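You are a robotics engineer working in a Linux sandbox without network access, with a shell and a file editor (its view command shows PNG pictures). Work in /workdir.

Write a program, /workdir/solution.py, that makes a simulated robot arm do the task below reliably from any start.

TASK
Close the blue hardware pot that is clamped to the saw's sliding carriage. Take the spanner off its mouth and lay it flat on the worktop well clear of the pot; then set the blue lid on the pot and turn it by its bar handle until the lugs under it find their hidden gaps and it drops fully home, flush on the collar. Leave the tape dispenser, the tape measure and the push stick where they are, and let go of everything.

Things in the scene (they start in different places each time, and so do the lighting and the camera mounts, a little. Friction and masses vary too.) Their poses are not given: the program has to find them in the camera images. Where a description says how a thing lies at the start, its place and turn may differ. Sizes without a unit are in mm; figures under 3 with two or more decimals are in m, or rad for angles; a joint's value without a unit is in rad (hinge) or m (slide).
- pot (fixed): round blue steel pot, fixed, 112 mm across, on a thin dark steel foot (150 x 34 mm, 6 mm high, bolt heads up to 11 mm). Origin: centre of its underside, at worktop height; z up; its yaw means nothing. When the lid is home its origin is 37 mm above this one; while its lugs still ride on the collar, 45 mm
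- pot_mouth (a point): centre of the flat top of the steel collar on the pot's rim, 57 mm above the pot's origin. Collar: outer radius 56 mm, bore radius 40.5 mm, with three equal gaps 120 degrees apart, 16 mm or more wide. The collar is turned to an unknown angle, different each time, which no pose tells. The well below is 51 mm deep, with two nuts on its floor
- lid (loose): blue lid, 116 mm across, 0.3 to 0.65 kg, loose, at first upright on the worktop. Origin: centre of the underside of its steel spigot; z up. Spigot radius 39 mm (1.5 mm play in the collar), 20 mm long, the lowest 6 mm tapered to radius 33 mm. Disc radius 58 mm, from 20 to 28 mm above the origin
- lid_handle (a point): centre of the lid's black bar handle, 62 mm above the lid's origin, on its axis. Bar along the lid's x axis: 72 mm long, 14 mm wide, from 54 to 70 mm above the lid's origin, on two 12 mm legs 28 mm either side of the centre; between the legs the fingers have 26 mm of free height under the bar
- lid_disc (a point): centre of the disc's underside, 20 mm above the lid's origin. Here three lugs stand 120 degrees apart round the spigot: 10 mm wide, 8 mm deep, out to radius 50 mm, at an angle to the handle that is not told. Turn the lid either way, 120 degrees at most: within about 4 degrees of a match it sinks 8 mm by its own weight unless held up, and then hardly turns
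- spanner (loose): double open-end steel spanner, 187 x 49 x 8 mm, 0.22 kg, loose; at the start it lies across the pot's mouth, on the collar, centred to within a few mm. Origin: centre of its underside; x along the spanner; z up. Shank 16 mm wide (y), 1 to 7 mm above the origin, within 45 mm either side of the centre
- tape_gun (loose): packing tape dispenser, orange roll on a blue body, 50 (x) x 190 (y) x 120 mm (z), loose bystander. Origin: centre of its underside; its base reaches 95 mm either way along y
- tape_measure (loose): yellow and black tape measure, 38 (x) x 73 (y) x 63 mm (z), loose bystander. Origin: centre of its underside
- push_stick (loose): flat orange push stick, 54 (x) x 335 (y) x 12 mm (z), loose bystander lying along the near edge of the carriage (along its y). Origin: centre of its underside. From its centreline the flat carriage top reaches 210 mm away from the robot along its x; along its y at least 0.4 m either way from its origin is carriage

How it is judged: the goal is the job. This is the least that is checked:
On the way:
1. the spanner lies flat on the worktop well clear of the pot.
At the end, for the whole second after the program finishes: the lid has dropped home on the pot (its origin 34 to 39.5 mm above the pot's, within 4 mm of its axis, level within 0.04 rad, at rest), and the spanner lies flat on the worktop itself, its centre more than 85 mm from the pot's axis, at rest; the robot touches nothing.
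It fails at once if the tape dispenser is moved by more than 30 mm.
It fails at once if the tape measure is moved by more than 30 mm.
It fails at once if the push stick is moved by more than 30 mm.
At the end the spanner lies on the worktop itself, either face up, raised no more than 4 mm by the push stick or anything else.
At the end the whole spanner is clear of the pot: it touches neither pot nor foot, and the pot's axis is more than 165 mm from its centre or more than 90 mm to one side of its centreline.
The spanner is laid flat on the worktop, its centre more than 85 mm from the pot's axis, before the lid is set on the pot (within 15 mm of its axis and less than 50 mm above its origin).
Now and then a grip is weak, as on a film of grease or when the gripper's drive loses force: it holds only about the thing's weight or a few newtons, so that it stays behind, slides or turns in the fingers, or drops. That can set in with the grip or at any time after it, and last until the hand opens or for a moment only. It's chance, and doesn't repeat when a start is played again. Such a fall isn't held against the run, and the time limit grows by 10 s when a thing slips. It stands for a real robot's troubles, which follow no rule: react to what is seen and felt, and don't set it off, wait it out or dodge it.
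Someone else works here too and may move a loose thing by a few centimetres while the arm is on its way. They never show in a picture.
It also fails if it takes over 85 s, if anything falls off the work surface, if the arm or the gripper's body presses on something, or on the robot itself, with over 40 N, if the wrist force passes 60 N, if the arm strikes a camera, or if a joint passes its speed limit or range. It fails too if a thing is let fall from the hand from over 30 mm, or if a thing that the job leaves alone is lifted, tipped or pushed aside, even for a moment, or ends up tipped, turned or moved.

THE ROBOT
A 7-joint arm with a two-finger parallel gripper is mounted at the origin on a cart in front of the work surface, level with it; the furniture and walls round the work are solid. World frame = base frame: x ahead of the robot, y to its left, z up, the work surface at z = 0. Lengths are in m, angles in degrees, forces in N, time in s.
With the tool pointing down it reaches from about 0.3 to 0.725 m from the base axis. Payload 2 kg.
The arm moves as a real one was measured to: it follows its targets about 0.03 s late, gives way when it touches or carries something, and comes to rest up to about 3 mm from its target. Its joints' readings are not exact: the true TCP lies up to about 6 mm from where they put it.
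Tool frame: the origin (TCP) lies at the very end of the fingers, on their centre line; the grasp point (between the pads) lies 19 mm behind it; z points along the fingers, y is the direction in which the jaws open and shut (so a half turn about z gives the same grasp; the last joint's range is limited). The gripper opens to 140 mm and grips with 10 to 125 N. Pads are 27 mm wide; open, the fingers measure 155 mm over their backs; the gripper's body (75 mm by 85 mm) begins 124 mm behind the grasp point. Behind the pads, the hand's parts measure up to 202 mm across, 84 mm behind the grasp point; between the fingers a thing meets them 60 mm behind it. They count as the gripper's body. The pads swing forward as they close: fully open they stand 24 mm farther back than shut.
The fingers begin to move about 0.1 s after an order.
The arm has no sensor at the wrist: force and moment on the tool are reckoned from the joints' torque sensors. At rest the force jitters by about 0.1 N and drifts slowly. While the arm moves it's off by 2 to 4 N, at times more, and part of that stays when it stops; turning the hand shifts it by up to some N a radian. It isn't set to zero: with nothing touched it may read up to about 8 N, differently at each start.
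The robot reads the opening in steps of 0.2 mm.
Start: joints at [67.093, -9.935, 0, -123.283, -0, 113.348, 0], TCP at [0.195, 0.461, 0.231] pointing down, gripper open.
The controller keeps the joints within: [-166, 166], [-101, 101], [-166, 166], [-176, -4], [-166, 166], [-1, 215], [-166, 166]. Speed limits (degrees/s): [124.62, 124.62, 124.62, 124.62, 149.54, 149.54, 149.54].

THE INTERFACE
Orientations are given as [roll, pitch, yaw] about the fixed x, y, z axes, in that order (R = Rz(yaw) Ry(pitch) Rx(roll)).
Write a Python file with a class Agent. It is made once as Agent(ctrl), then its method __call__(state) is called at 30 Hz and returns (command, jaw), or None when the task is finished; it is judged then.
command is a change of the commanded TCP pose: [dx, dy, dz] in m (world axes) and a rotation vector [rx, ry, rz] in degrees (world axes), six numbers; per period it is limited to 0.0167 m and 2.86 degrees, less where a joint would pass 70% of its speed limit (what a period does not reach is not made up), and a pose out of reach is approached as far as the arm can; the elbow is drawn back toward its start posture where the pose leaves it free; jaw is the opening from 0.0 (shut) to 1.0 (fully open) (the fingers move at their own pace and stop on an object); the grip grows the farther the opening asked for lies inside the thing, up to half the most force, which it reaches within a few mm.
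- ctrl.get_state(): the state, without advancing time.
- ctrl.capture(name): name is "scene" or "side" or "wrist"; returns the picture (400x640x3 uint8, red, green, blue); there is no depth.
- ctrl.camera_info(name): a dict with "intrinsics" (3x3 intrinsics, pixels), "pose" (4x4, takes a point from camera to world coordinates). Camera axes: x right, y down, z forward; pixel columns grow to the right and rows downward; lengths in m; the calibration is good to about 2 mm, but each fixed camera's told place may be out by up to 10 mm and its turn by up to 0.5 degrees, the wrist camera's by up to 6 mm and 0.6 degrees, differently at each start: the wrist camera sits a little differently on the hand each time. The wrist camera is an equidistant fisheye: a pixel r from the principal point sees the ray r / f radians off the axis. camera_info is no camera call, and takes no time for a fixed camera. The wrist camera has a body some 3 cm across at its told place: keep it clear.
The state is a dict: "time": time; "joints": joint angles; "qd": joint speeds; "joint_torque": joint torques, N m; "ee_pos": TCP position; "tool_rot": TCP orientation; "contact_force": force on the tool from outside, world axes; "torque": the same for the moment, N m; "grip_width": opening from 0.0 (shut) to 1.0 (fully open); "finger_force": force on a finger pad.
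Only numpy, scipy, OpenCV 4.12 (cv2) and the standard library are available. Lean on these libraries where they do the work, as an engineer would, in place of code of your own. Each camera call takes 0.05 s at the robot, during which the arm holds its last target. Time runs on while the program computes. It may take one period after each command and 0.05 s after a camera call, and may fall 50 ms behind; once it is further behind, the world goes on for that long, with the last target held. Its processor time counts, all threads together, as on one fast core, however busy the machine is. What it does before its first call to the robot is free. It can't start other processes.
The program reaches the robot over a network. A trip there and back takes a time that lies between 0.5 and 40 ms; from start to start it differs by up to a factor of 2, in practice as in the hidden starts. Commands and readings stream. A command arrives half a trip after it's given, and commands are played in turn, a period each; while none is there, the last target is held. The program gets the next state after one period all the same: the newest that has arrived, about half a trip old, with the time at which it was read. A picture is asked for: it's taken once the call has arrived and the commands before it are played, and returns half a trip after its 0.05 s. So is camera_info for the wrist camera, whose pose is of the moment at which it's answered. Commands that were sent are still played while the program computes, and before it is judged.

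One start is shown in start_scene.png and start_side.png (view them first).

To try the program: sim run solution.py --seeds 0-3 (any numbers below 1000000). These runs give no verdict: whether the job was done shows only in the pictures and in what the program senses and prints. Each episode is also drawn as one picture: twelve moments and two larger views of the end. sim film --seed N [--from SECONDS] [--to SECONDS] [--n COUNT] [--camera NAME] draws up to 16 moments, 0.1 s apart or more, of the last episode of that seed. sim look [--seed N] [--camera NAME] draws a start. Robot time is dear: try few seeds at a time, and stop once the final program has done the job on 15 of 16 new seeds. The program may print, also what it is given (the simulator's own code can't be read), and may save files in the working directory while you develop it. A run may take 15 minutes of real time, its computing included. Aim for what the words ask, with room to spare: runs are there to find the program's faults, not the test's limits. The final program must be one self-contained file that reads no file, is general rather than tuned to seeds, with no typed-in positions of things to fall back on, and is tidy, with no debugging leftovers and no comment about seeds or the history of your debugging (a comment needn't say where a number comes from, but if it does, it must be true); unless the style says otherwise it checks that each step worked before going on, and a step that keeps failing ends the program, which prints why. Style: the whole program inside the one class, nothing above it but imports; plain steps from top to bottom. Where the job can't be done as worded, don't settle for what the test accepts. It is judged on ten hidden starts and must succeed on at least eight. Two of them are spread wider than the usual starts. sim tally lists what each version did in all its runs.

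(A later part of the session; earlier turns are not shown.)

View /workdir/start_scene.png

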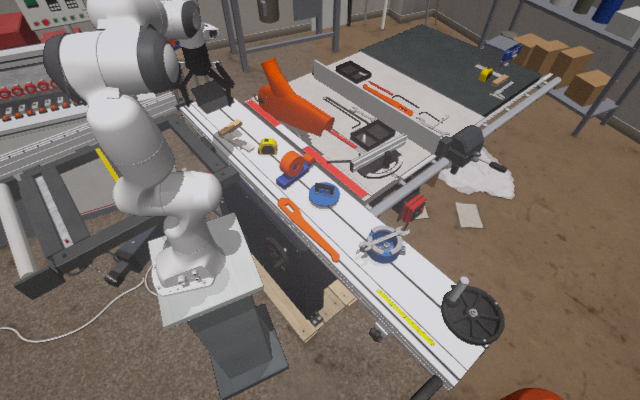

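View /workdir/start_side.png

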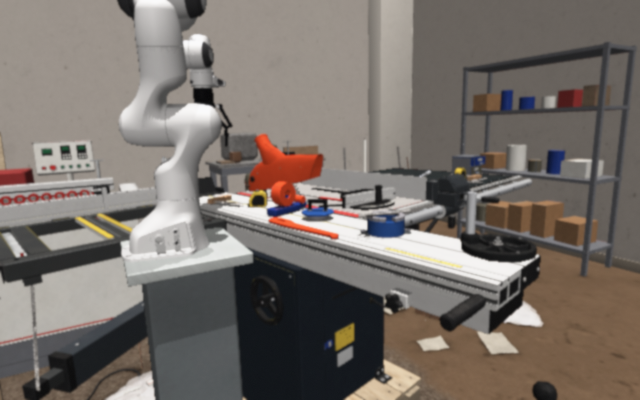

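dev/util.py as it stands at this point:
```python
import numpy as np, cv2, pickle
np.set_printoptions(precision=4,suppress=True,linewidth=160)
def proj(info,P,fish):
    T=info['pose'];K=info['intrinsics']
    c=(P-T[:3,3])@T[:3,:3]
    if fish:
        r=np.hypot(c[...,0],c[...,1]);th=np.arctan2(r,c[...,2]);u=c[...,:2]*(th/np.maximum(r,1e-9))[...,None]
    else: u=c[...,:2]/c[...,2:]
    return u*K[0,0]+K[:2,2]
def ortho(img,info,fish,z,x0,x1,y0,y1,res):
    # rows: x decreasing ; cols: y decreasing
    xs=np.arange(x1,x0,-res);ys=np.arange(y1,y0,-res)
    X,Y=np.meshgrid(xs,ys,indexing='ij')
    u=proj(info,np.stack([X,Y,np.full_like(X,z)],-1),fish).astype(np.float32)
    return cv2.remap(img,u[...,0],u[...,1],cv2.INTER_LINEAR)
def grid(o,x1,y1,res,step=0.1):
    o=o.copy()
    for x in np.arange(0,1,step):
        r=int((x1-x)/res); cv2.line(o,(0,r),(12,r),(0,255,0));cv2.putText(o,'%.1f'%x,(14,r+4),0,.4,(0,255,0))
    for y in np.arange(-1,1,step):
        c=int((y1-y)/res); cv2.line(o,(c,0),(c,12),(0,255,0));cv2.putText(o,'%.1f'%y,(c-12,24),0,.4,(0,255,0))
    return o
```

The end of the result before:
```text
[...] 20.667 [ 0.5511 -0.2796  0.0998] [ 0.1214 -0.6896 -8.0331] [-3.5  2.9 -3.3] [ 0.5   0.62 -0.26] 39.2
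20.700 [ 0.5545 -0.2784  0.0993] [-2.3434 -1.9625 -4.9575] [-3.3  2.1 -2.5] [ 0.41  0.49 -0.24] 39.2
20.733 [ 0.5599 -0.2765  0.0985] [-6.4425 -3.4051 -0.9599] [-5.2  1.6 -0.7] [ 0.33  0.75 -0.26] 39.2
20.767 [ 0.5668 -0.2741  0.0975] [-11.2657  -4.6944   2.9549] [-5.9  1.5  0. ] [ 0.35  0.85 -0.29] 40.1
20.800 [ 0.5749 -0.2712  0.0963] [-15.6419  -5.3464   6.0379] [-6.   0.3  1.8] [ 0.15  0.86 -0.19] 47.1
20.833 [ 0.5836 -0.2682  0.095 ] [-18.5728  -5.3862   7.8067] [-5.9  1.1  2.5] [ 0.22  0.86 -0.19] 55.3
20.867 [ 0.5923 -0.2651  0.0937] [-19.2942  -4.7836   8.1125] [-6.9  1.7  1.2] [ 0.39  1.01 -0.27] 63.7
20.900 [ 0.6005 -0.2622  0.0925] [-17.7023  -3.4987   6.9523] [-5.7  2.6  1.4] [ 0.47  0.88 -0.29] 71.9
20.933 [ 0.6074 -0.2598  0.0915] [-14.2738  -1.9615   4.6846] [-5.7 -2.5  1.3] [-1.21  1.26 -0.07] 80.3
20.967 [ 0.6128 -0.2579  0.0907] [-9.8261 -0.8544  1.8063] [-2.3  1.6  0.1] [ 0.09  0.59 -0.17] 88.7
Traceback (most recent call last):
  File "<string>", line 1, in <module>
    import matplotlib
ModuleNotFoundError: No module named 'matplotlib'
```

```bash
cd /workdir; cat > dev/v0.py <<'E'
import cv2, pickle, os
import numpy as np
from scipy.optimize import least_squares
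class Agent:
    LOOK_Z=.15
    def __init__(self, ctrl):
        self.ctrl = ctrl
        self.state = ctrl.get_state()
        self.target = np.array(self.state["ee_pos"], float)
        self.yaw = float(self.state["tool_rot"][2])
        self.jaw = 1.0
        self.K = ctrl.camera_info("wrist")["intrinsics"]
        self.steps = self.job(); self.pics=[]
    def __call__(self, state):
        self.state = state
        return next(self.steps,None)
    def step(self, d=(0,0,0), turn=0.):
        self.target = self.target + d
        self.yaw += turn
        yield np.r_[d,0,0,turn], self.jaw
    def wait(self, t):
        for _ in range(round(t*30)): yield from self.step()
    def move(self, pos, yaw=None, speed=.3):
        d = np.asarray(pos,float)-self.target
        turn = 0 if yaw is None else yaw-self.yaw
        n = int(np.ceil(30*max(np.linalg.norm(d)/speed, abs(turn)/80, .1)))
        share = np.convolve(np.convolve(np.ones(n), np.ones(15)), np.ones(4))
        for k in share/share.sum(): yield from self.step(d*k, turn*k)
    @staticmethod
    def rot(a):
        c,s=np.cos(np.radians(a)),np.sin(np.radians(a)); return np.array([[c,-s],[s,c]])
    def picture(self):
        yield from self.wait(.3)
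        v=self.ctrl.capture('wrist'),self.ctrl.camera_info('wrist')['pose']
        self.pics.append((v,self.state,self.yaw,self.target.copy())); print(self.state['time'],(self.state['ee_pos']-self.target).round(4),self.state['joints'].round())
        return v
    def flat(self, view, centre, yaw, z, half, res):
        img,T=view
        u,v=(np.arange(-round(h/res),round(h/res)+1)*res for h in half)
        xy=np.stack(np.meshgrid(u,v,indexing='ij'),-1)@self.rot(yaw).T+centre
        c=((np.dstack([xy,np.full(xy.shape[:2],z)])-T[:3,3])@T[:3,:3]).astype(np.float32)
        r=np.hypot(c[...,0],c[...,1])+1e-9
        px=(c[...,:2]*(self.K[0,0]*np.arctan2(r,c[...,2])/r)[...,None]+self.K[:2,2]).astype(np.float32)
        return cv2.remap(img,px,None,cv2.INTER_LINEAR).astype(np.float32),xy
    def survey(self,view):
        o,xy=self.flat(view,(.5,0),0,.028,(.25,.55),.003)
        R,G,B=cv2.split(o); blue=((B-R)/(B+R+20)>.1).astype('f4'); orange=((R-B)/(R+B+20)>.25).astype('f4')
        r=np.hypot(*np.mgrid[-24:25,-24:25])*3
        k=lambda a,b:((r>=a)&(r<b))/((r>=a)&(r<b)).sum()
        s=cv2.filter2D(blue,-1,k(40,56)-k(60,70)); lid=xy.reshape(-1,2)[s.argmax()]; print('lid',lid,s.max())
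        blue[np.linalg.norm(xy-lid,axis=2)<.064]=0
        s=cv2.filter2D(blue,-1,k(0,50))-3*cv2.filter2D(orange,-1,k(0,60)); pot=xy.reshape(-1,2)[s.argmax()]; print('pot',pot,s.max())
        return lid,pot
    def over(self,xy,rel):
        yaw=np.degrees(np.arctan2(xy[1],xy[0]))+rel
        yield from self.move([*(xy+self.rot(yaw)@(.071,.007)),self.LOOK_Z],yaw)
        return (yield from self.picture())
    def job(self):
        yield from self.move([.55,0,.3],0,.4)
        lid,pot=self.survey((yield from self.picture()))
        yield from self.over(pot,-60)
        yield from self.over(pot,60)
        yield from self.over(lid,60)
        n='/workdir/dev/data/c_%d_%d.pkl'%(pot[0]*1000,pot[1]*1000);print(n)
        pickle.dump((self.pics,self.K,lid,pot),open(n,'wb'))
E
cd dev; python3 -c "
from util import *
from v0 import Agent
a=Agent.__new__(Agent)
for i in range(8):
    d,l=pickle.load(open(f'data/s{i}.pkl','rb'));a.K=d[2][2]['intrinsics']
    a.survey((d[2][1],d[2][2]['pose']))
"
```

```text
lid [0.488 0.033] 0.9962963
pot [ 0.572 -0.282] 0.43899655
lid [ 0.539 -0.159] 1.0
pot [0.476 0.024] 0.56442416
lid [ 0.494 -0.33 ] 0.9462963
pot [0.464 0.093] 0.4561003
lid [ 0.521 -0.06 ] 1.0
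pot [0.404 0.225] 0.45039907
lid [ 0.512 -0.099] 1.0
pot [0.479 0.057] 0.51311284
lid [ 0.485 -0.072] 1.0
pot [0.437 0.255] 0.47890535
lid [0.362 0.249] 0.95525223
pot [ 0.56  -0.288] 0.5039909
lid [ 0.497 -0.075] 0.99444443
pot [ 0.557 -0.195] 0.49828961
```

```bash
cd /workdir; sim run dev/v0.py --seeds 0-5 | grep -v drawn; cd dev;  python3 -c "
from util import *
import glob
from v0 import Agent
a=Agent.__new__(Agent)
rows=[]
for f in sorted(glob.glob('data/c_*')):
    p,a.K,lid,pot=pickle.load(open(f,'rb'))
    rows.append(np.hstack([a.flat(p[i][0],c,0,z,(.11,.11),.0005)[0] for i,c,z in((1,pot,.06),(2,pot,.06),(3,lid,.028))]))
cv2.imwrite('../m.png',np.vstack(rows[:3])[...,::-1]);cv2.imwrite('../m2.png',np.vstack(rows[3:])[...,::-1])"
```

View /workdir/m.png

View /workdir/m2.png

```text
seed 0: ran (10.65 s, 0.05 s of it while the program computed)
  peaks (forces smoothed over 0.04 s; joint_speed as a share of its limit): {'wrist_N': 2.12, 'joint_speed': 0.47}
  printed:
    2.3417 [ 0.0007 -0.0003 -0.0001] [  23.   -3.  -22. -105.   -1.  102.    1.]
    lid [0.488 0.033] 0.9962963
    pot [ 0.572 -0.282] 0.50171036
    4.65 [ 0.0007  0.0012 -0.0009] [-15.  27. -20. -89.  10. 114.  50.]
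    7.1 [ 0.0007 -0.     -0.0002] [-24.  23.   5. -92.  -2. 115. -53.]
    9.25 [0.0008 0.     0.0001] [  -2.   -2.   13. -126.    0.  125.  -53.]
    /workdir/dev/data/c_572_-282.pkl
seed 1: ran (10.42 s, 0.06 s of it while the program computed)
  peaks (forces smoothed over 0.04 s; joint_speed as a share of its limit): {'wrist_N': 2.12, 'joint_speed': 0.57}
  printed:
    2.35 [ 0.0007 -0.0002 -0.0001] [  23.   -3.  -22. -105.   -1.  102.    1.]
    lid [ 0.494 -0.33 ] 0.9462963
    pot [0.464 0.093] 0.3751425
    4.0083 [-0.0003 -0.0001 -0.0002] [  15.   -3.  -10. -127.   -1.  125.   54.]
    6.475 [ 0.0009 -0.0003  0.    ] [  21.   -4.   -2. -129.   -0.  125.  -52.]
    9.0083 [ 0.001   0.0006 -0.0008] [ -14.   16.  -15. -104.    5.  119.  -57.]
    /workdir/dev/data/c_463_93.pkl
seed 2: ran (10.25 s, 0.08 s of it while the program computed)
  peaks (forces smoothed over 0.04 s; joint_speed as a share of its limit): {'wrist_N': 2.12, 'joint_speed': 0.48}; upsets: ['lid was moved 19 mm at 8.1 s']
  printed:
    2.35 [ 0.0007 -0.0002 -0.0001] [  23.   -3.  -22. -105.   -1.  102.    1.]
    lid [ 0.521 -0.06 ] 1.0
    pot [0.404 0.225] 0.47434434
    4.2667 [-0.0003 -0.0003 -0.    ] [  25.   -4.   -2. -130.   -0.  125.   54.]
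    6.7333 [ 0.0013 -0.0001  0.    ] [  36.   -6.    1. -131.   -0.  125.  -52.]
    8.8417 [ 0.0007  0.     -0.0001] [  12.    4.  -12. -120.    1.  124.  -54.]
    /workdir/dev/data/c_404_225.pkl
seed 3: ran (9.68 s)
  peaks (forces smoothed over 0.04 s; joint_speed as a share of its limit): {'wrist_N': 2.12, 'joint_speed': 0.49}; upsets: ['lid was moved 25 mm at 3.0 s']
  printed:
    2.35 [ 0.0007 -0.0001 -0.0001] [  23.   -3.  -22. -105.   -1.  102.    1.]
    lid [ 0.539 -0.159] 1.0
    pot [0.476 0.024] 0.5324971
    4.0667 [-0.0007  0.0001 -0.    ] [  10.   -2.  -13. -127.   -1.  125.   54.]
    6.5417 [ 0.0008 -0.0002  0.    ] [  13.   -4.   -3. -129.   -1.  125.  -52.]
    8.25 [ 0.0007  0.0003 -0.0003] [  -1.   10.   -9. -111.    2.  122.  -55.]
    /workdir/dev/data/c_476_24.pkl
seed 4: ran (10.32 s)
  peaks (forces smoothed over 0.04 s; joint_speed as a share of its limit): {'wrist_N': 7.74, 'joint_speed': 0.48}
  printed:
    2.35 [ 0.0007 -0.0002 -0.0001] [  23.   -3.  -22. -105.   -1.  102.    1.]
    lid [ 0.485 -0.072] 1.0
    pot [0.437 0.258] 0.39110604
    4.2583 [-0.002  -0.0035  0.0024] [  27.    3.   -3. -121.    0.  123.   54.]
    6.7333 [ 0.0011  0.0004 -0.    ] [  33.    1.    4. -123.   -0.  124.  -53.]
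    8.9083 [ 0.0005 -0.0002  0.0002] [  10.   -2.  -12. -126.   -1.  125.  -52.]
    /workdir/dev/data/c_437_258.pkl
seed 5: ran (9.41 s, 0.06 s of it while the program computed)
  peaks (forces smoothed over 0.04 s; joint_speed as a share of its limit): {'wrist_N': 2.12, 'joint_speed': 0.54}
  printed:
    2.3417 [ 0.0007 -0.0003 -0.    ] [  23.   -3.  -22. -105.   -1.  102.    1.]
    lid [ 0.512 -0.099] 1.0
    pot [0.479 0.057] 0.44925883
    4.0167 [-0.0005 -0.     -0.0001] [  13.   -1.  -12. -126.   -0.  124.   54.]
    6.4667 [ 0.0009 -0.0003 -0.    ] [  16.   -3.   -2. -128.   -0.  125.  -52.]
    8.0167 [ 0.0006 -0.0002 -0.0001] [   4.    3.   -8. -120.    0.  124.  -54.]
    /workdir/dev/data/c_479_57.pkl
6 run
[ WARN:0@1.157] global loadsave.cpp:1063 imwrite_ Unsupported depth image for selected encoder is fallbacked to CV_8U.
```

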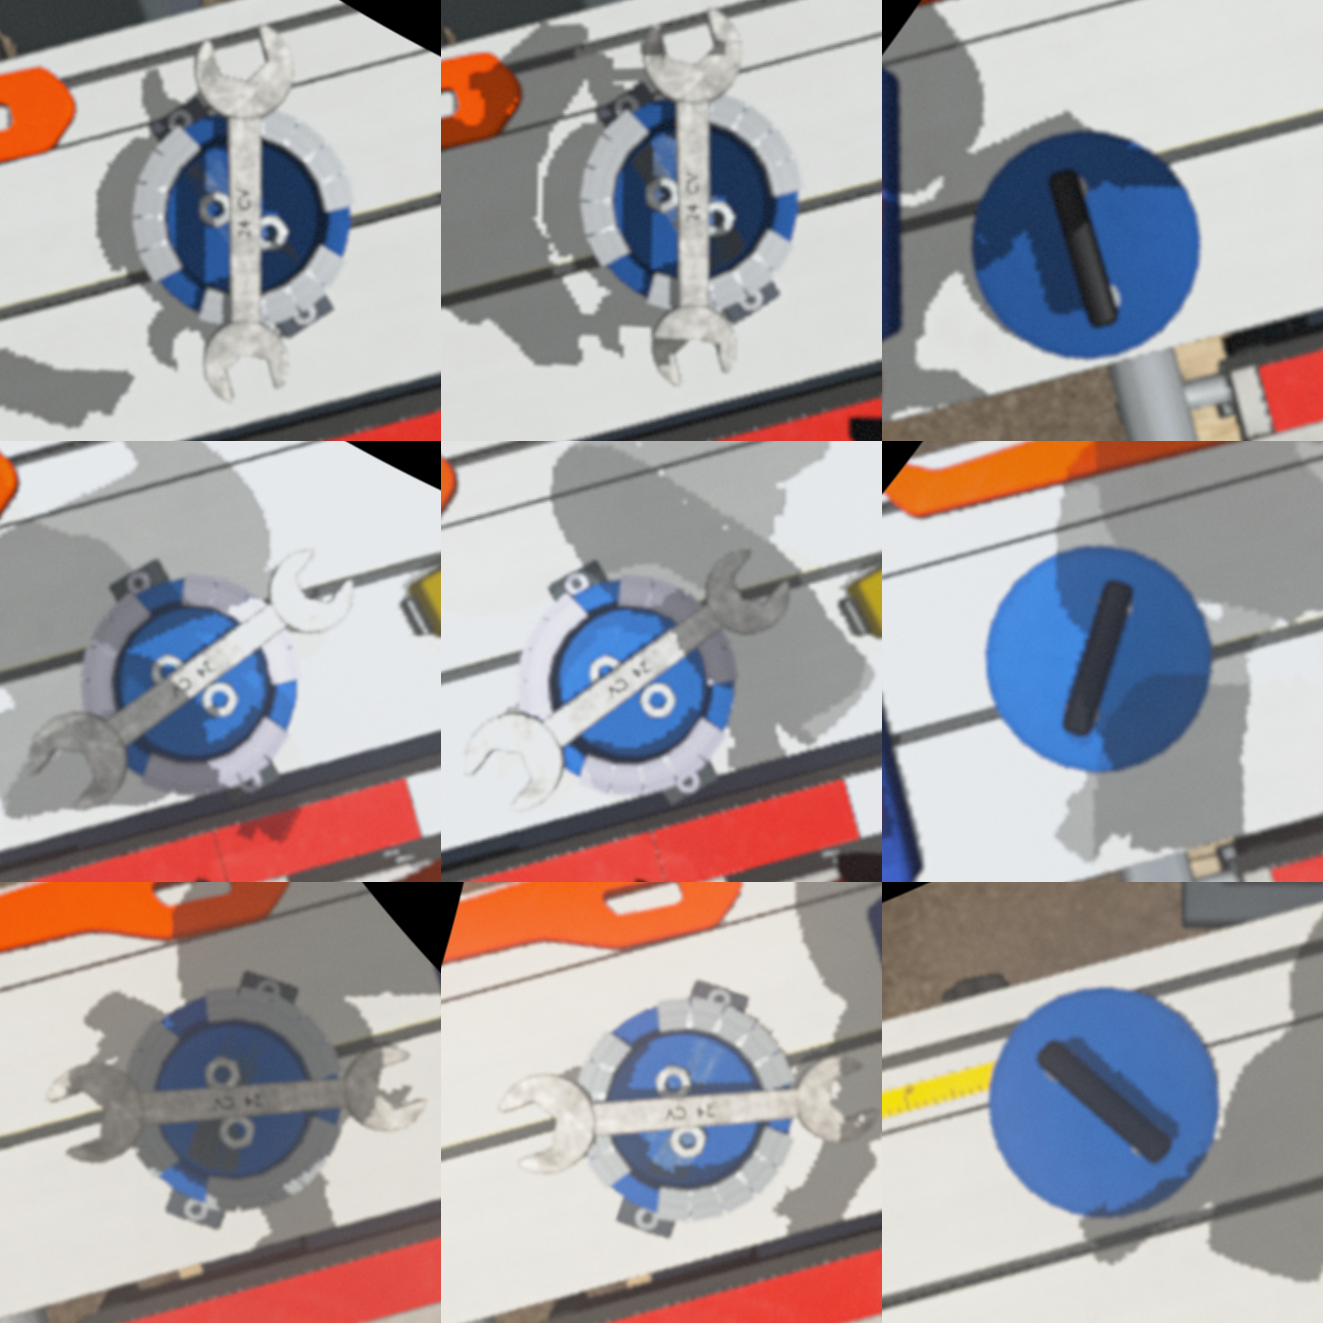

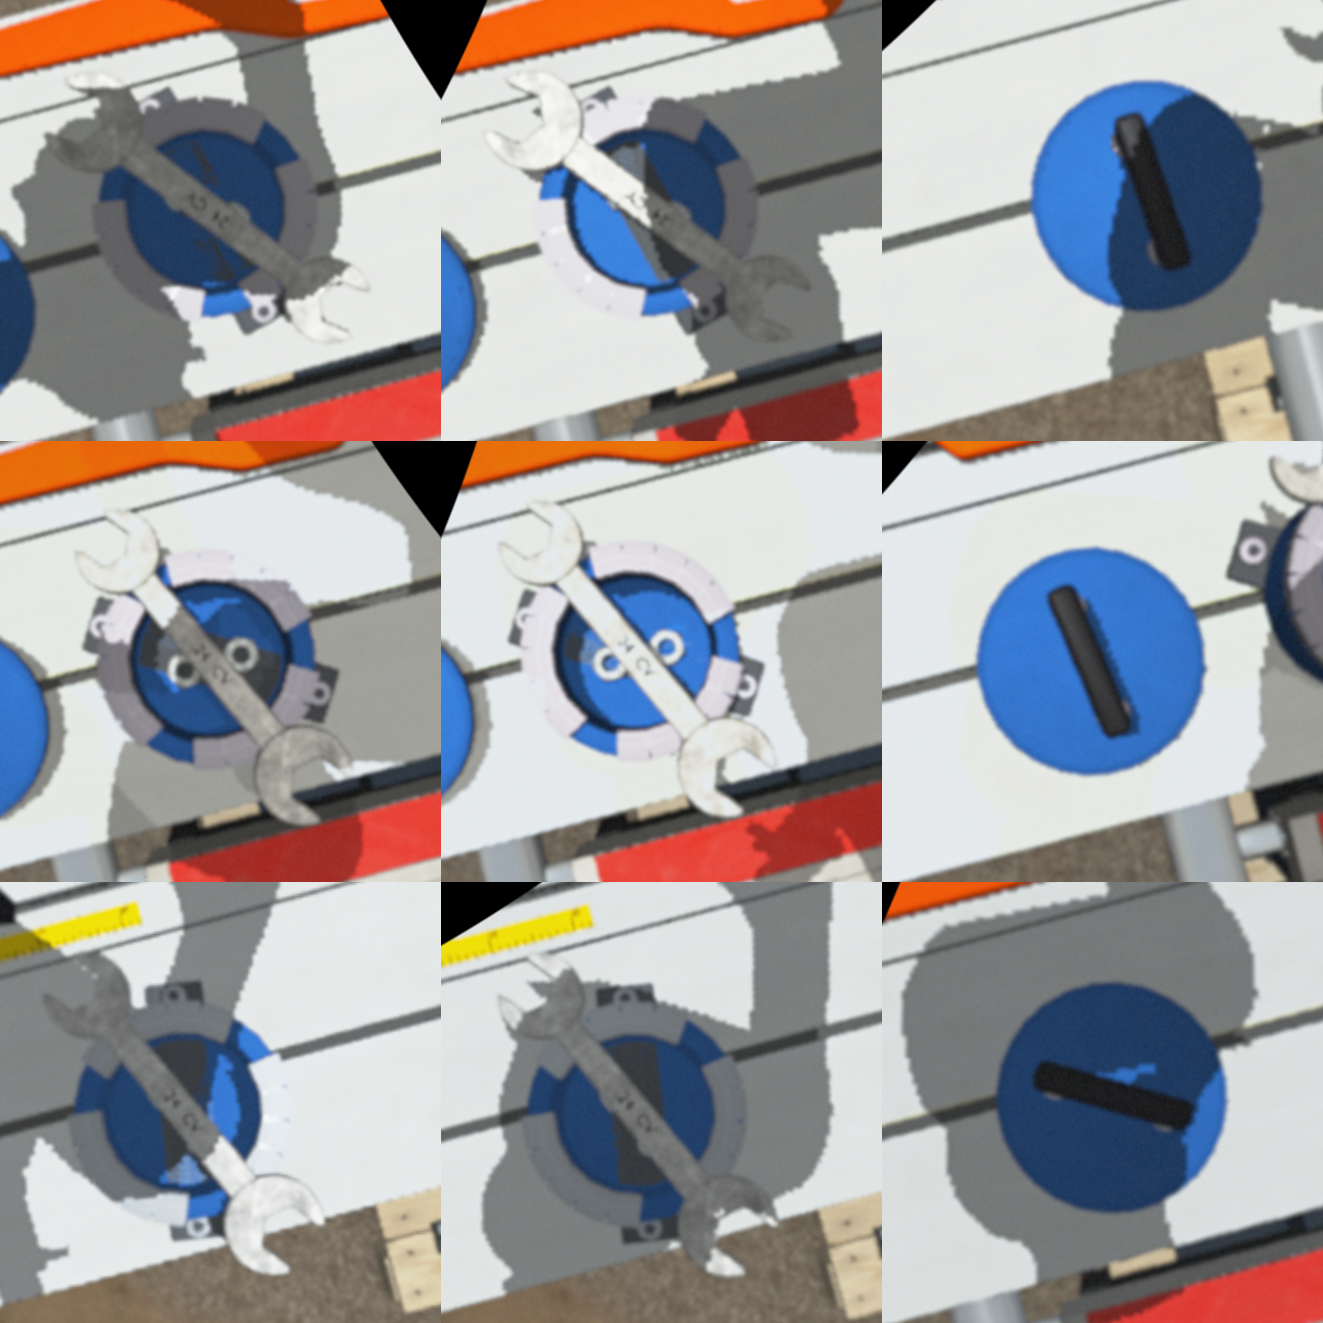

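```bash
cd /workdir; sim film --seed 4 --from 3.6 --to 5.0 --n 4 --camera scene;  sim film --seed 4 --from 3.6 --to 5.0 --n 4 --camera side; cd dev;  python3 -c "
from util import *
p,K,lid,pot=pickle.load(open('data/c_437_258.pkl','rb'))
cv2.imwrite('../m.png',np.vstack([np.hstack([p[i][0][0] for i in r]) for r in ((0,1),(2,3))])[...,::-1])
for x in p: print(x[1]['contact_force'],x[1]['ee_pos'],x[2])"
```

View /workdir/m.png

```text
picture: /workdir/pics/part_0_4.png
picture: /workdir/pics/part_1_4.png
[-2.4646  4.0258 -0.0464] [ 0.5507 -0.0002  0.2999] 3.730349362740526e-14
[-3.3422 -1.1068  4.6196] [0.5002 0.2257 0.1524] -29.442864343069992
[-0.4629 -2.3309  0.1413] [0.4304 0.3293 0.15  ] 90.55713565692996
[-2.0875 -0.2027  0.5268] [ 0.5242 -0.0122  0.1502] 51.55590603558969
```

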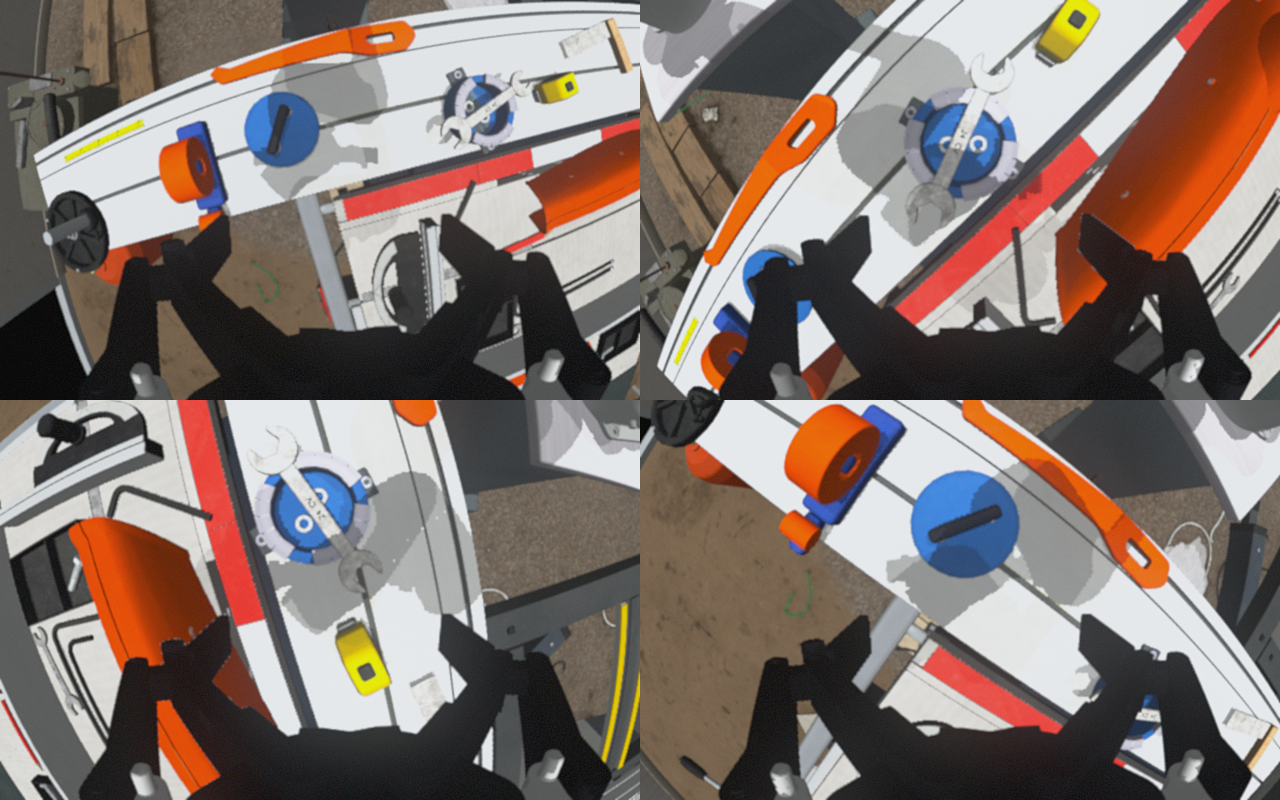

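View /workdir/pics/part_0_4.png

View /workdir/pics/part_1_4.png

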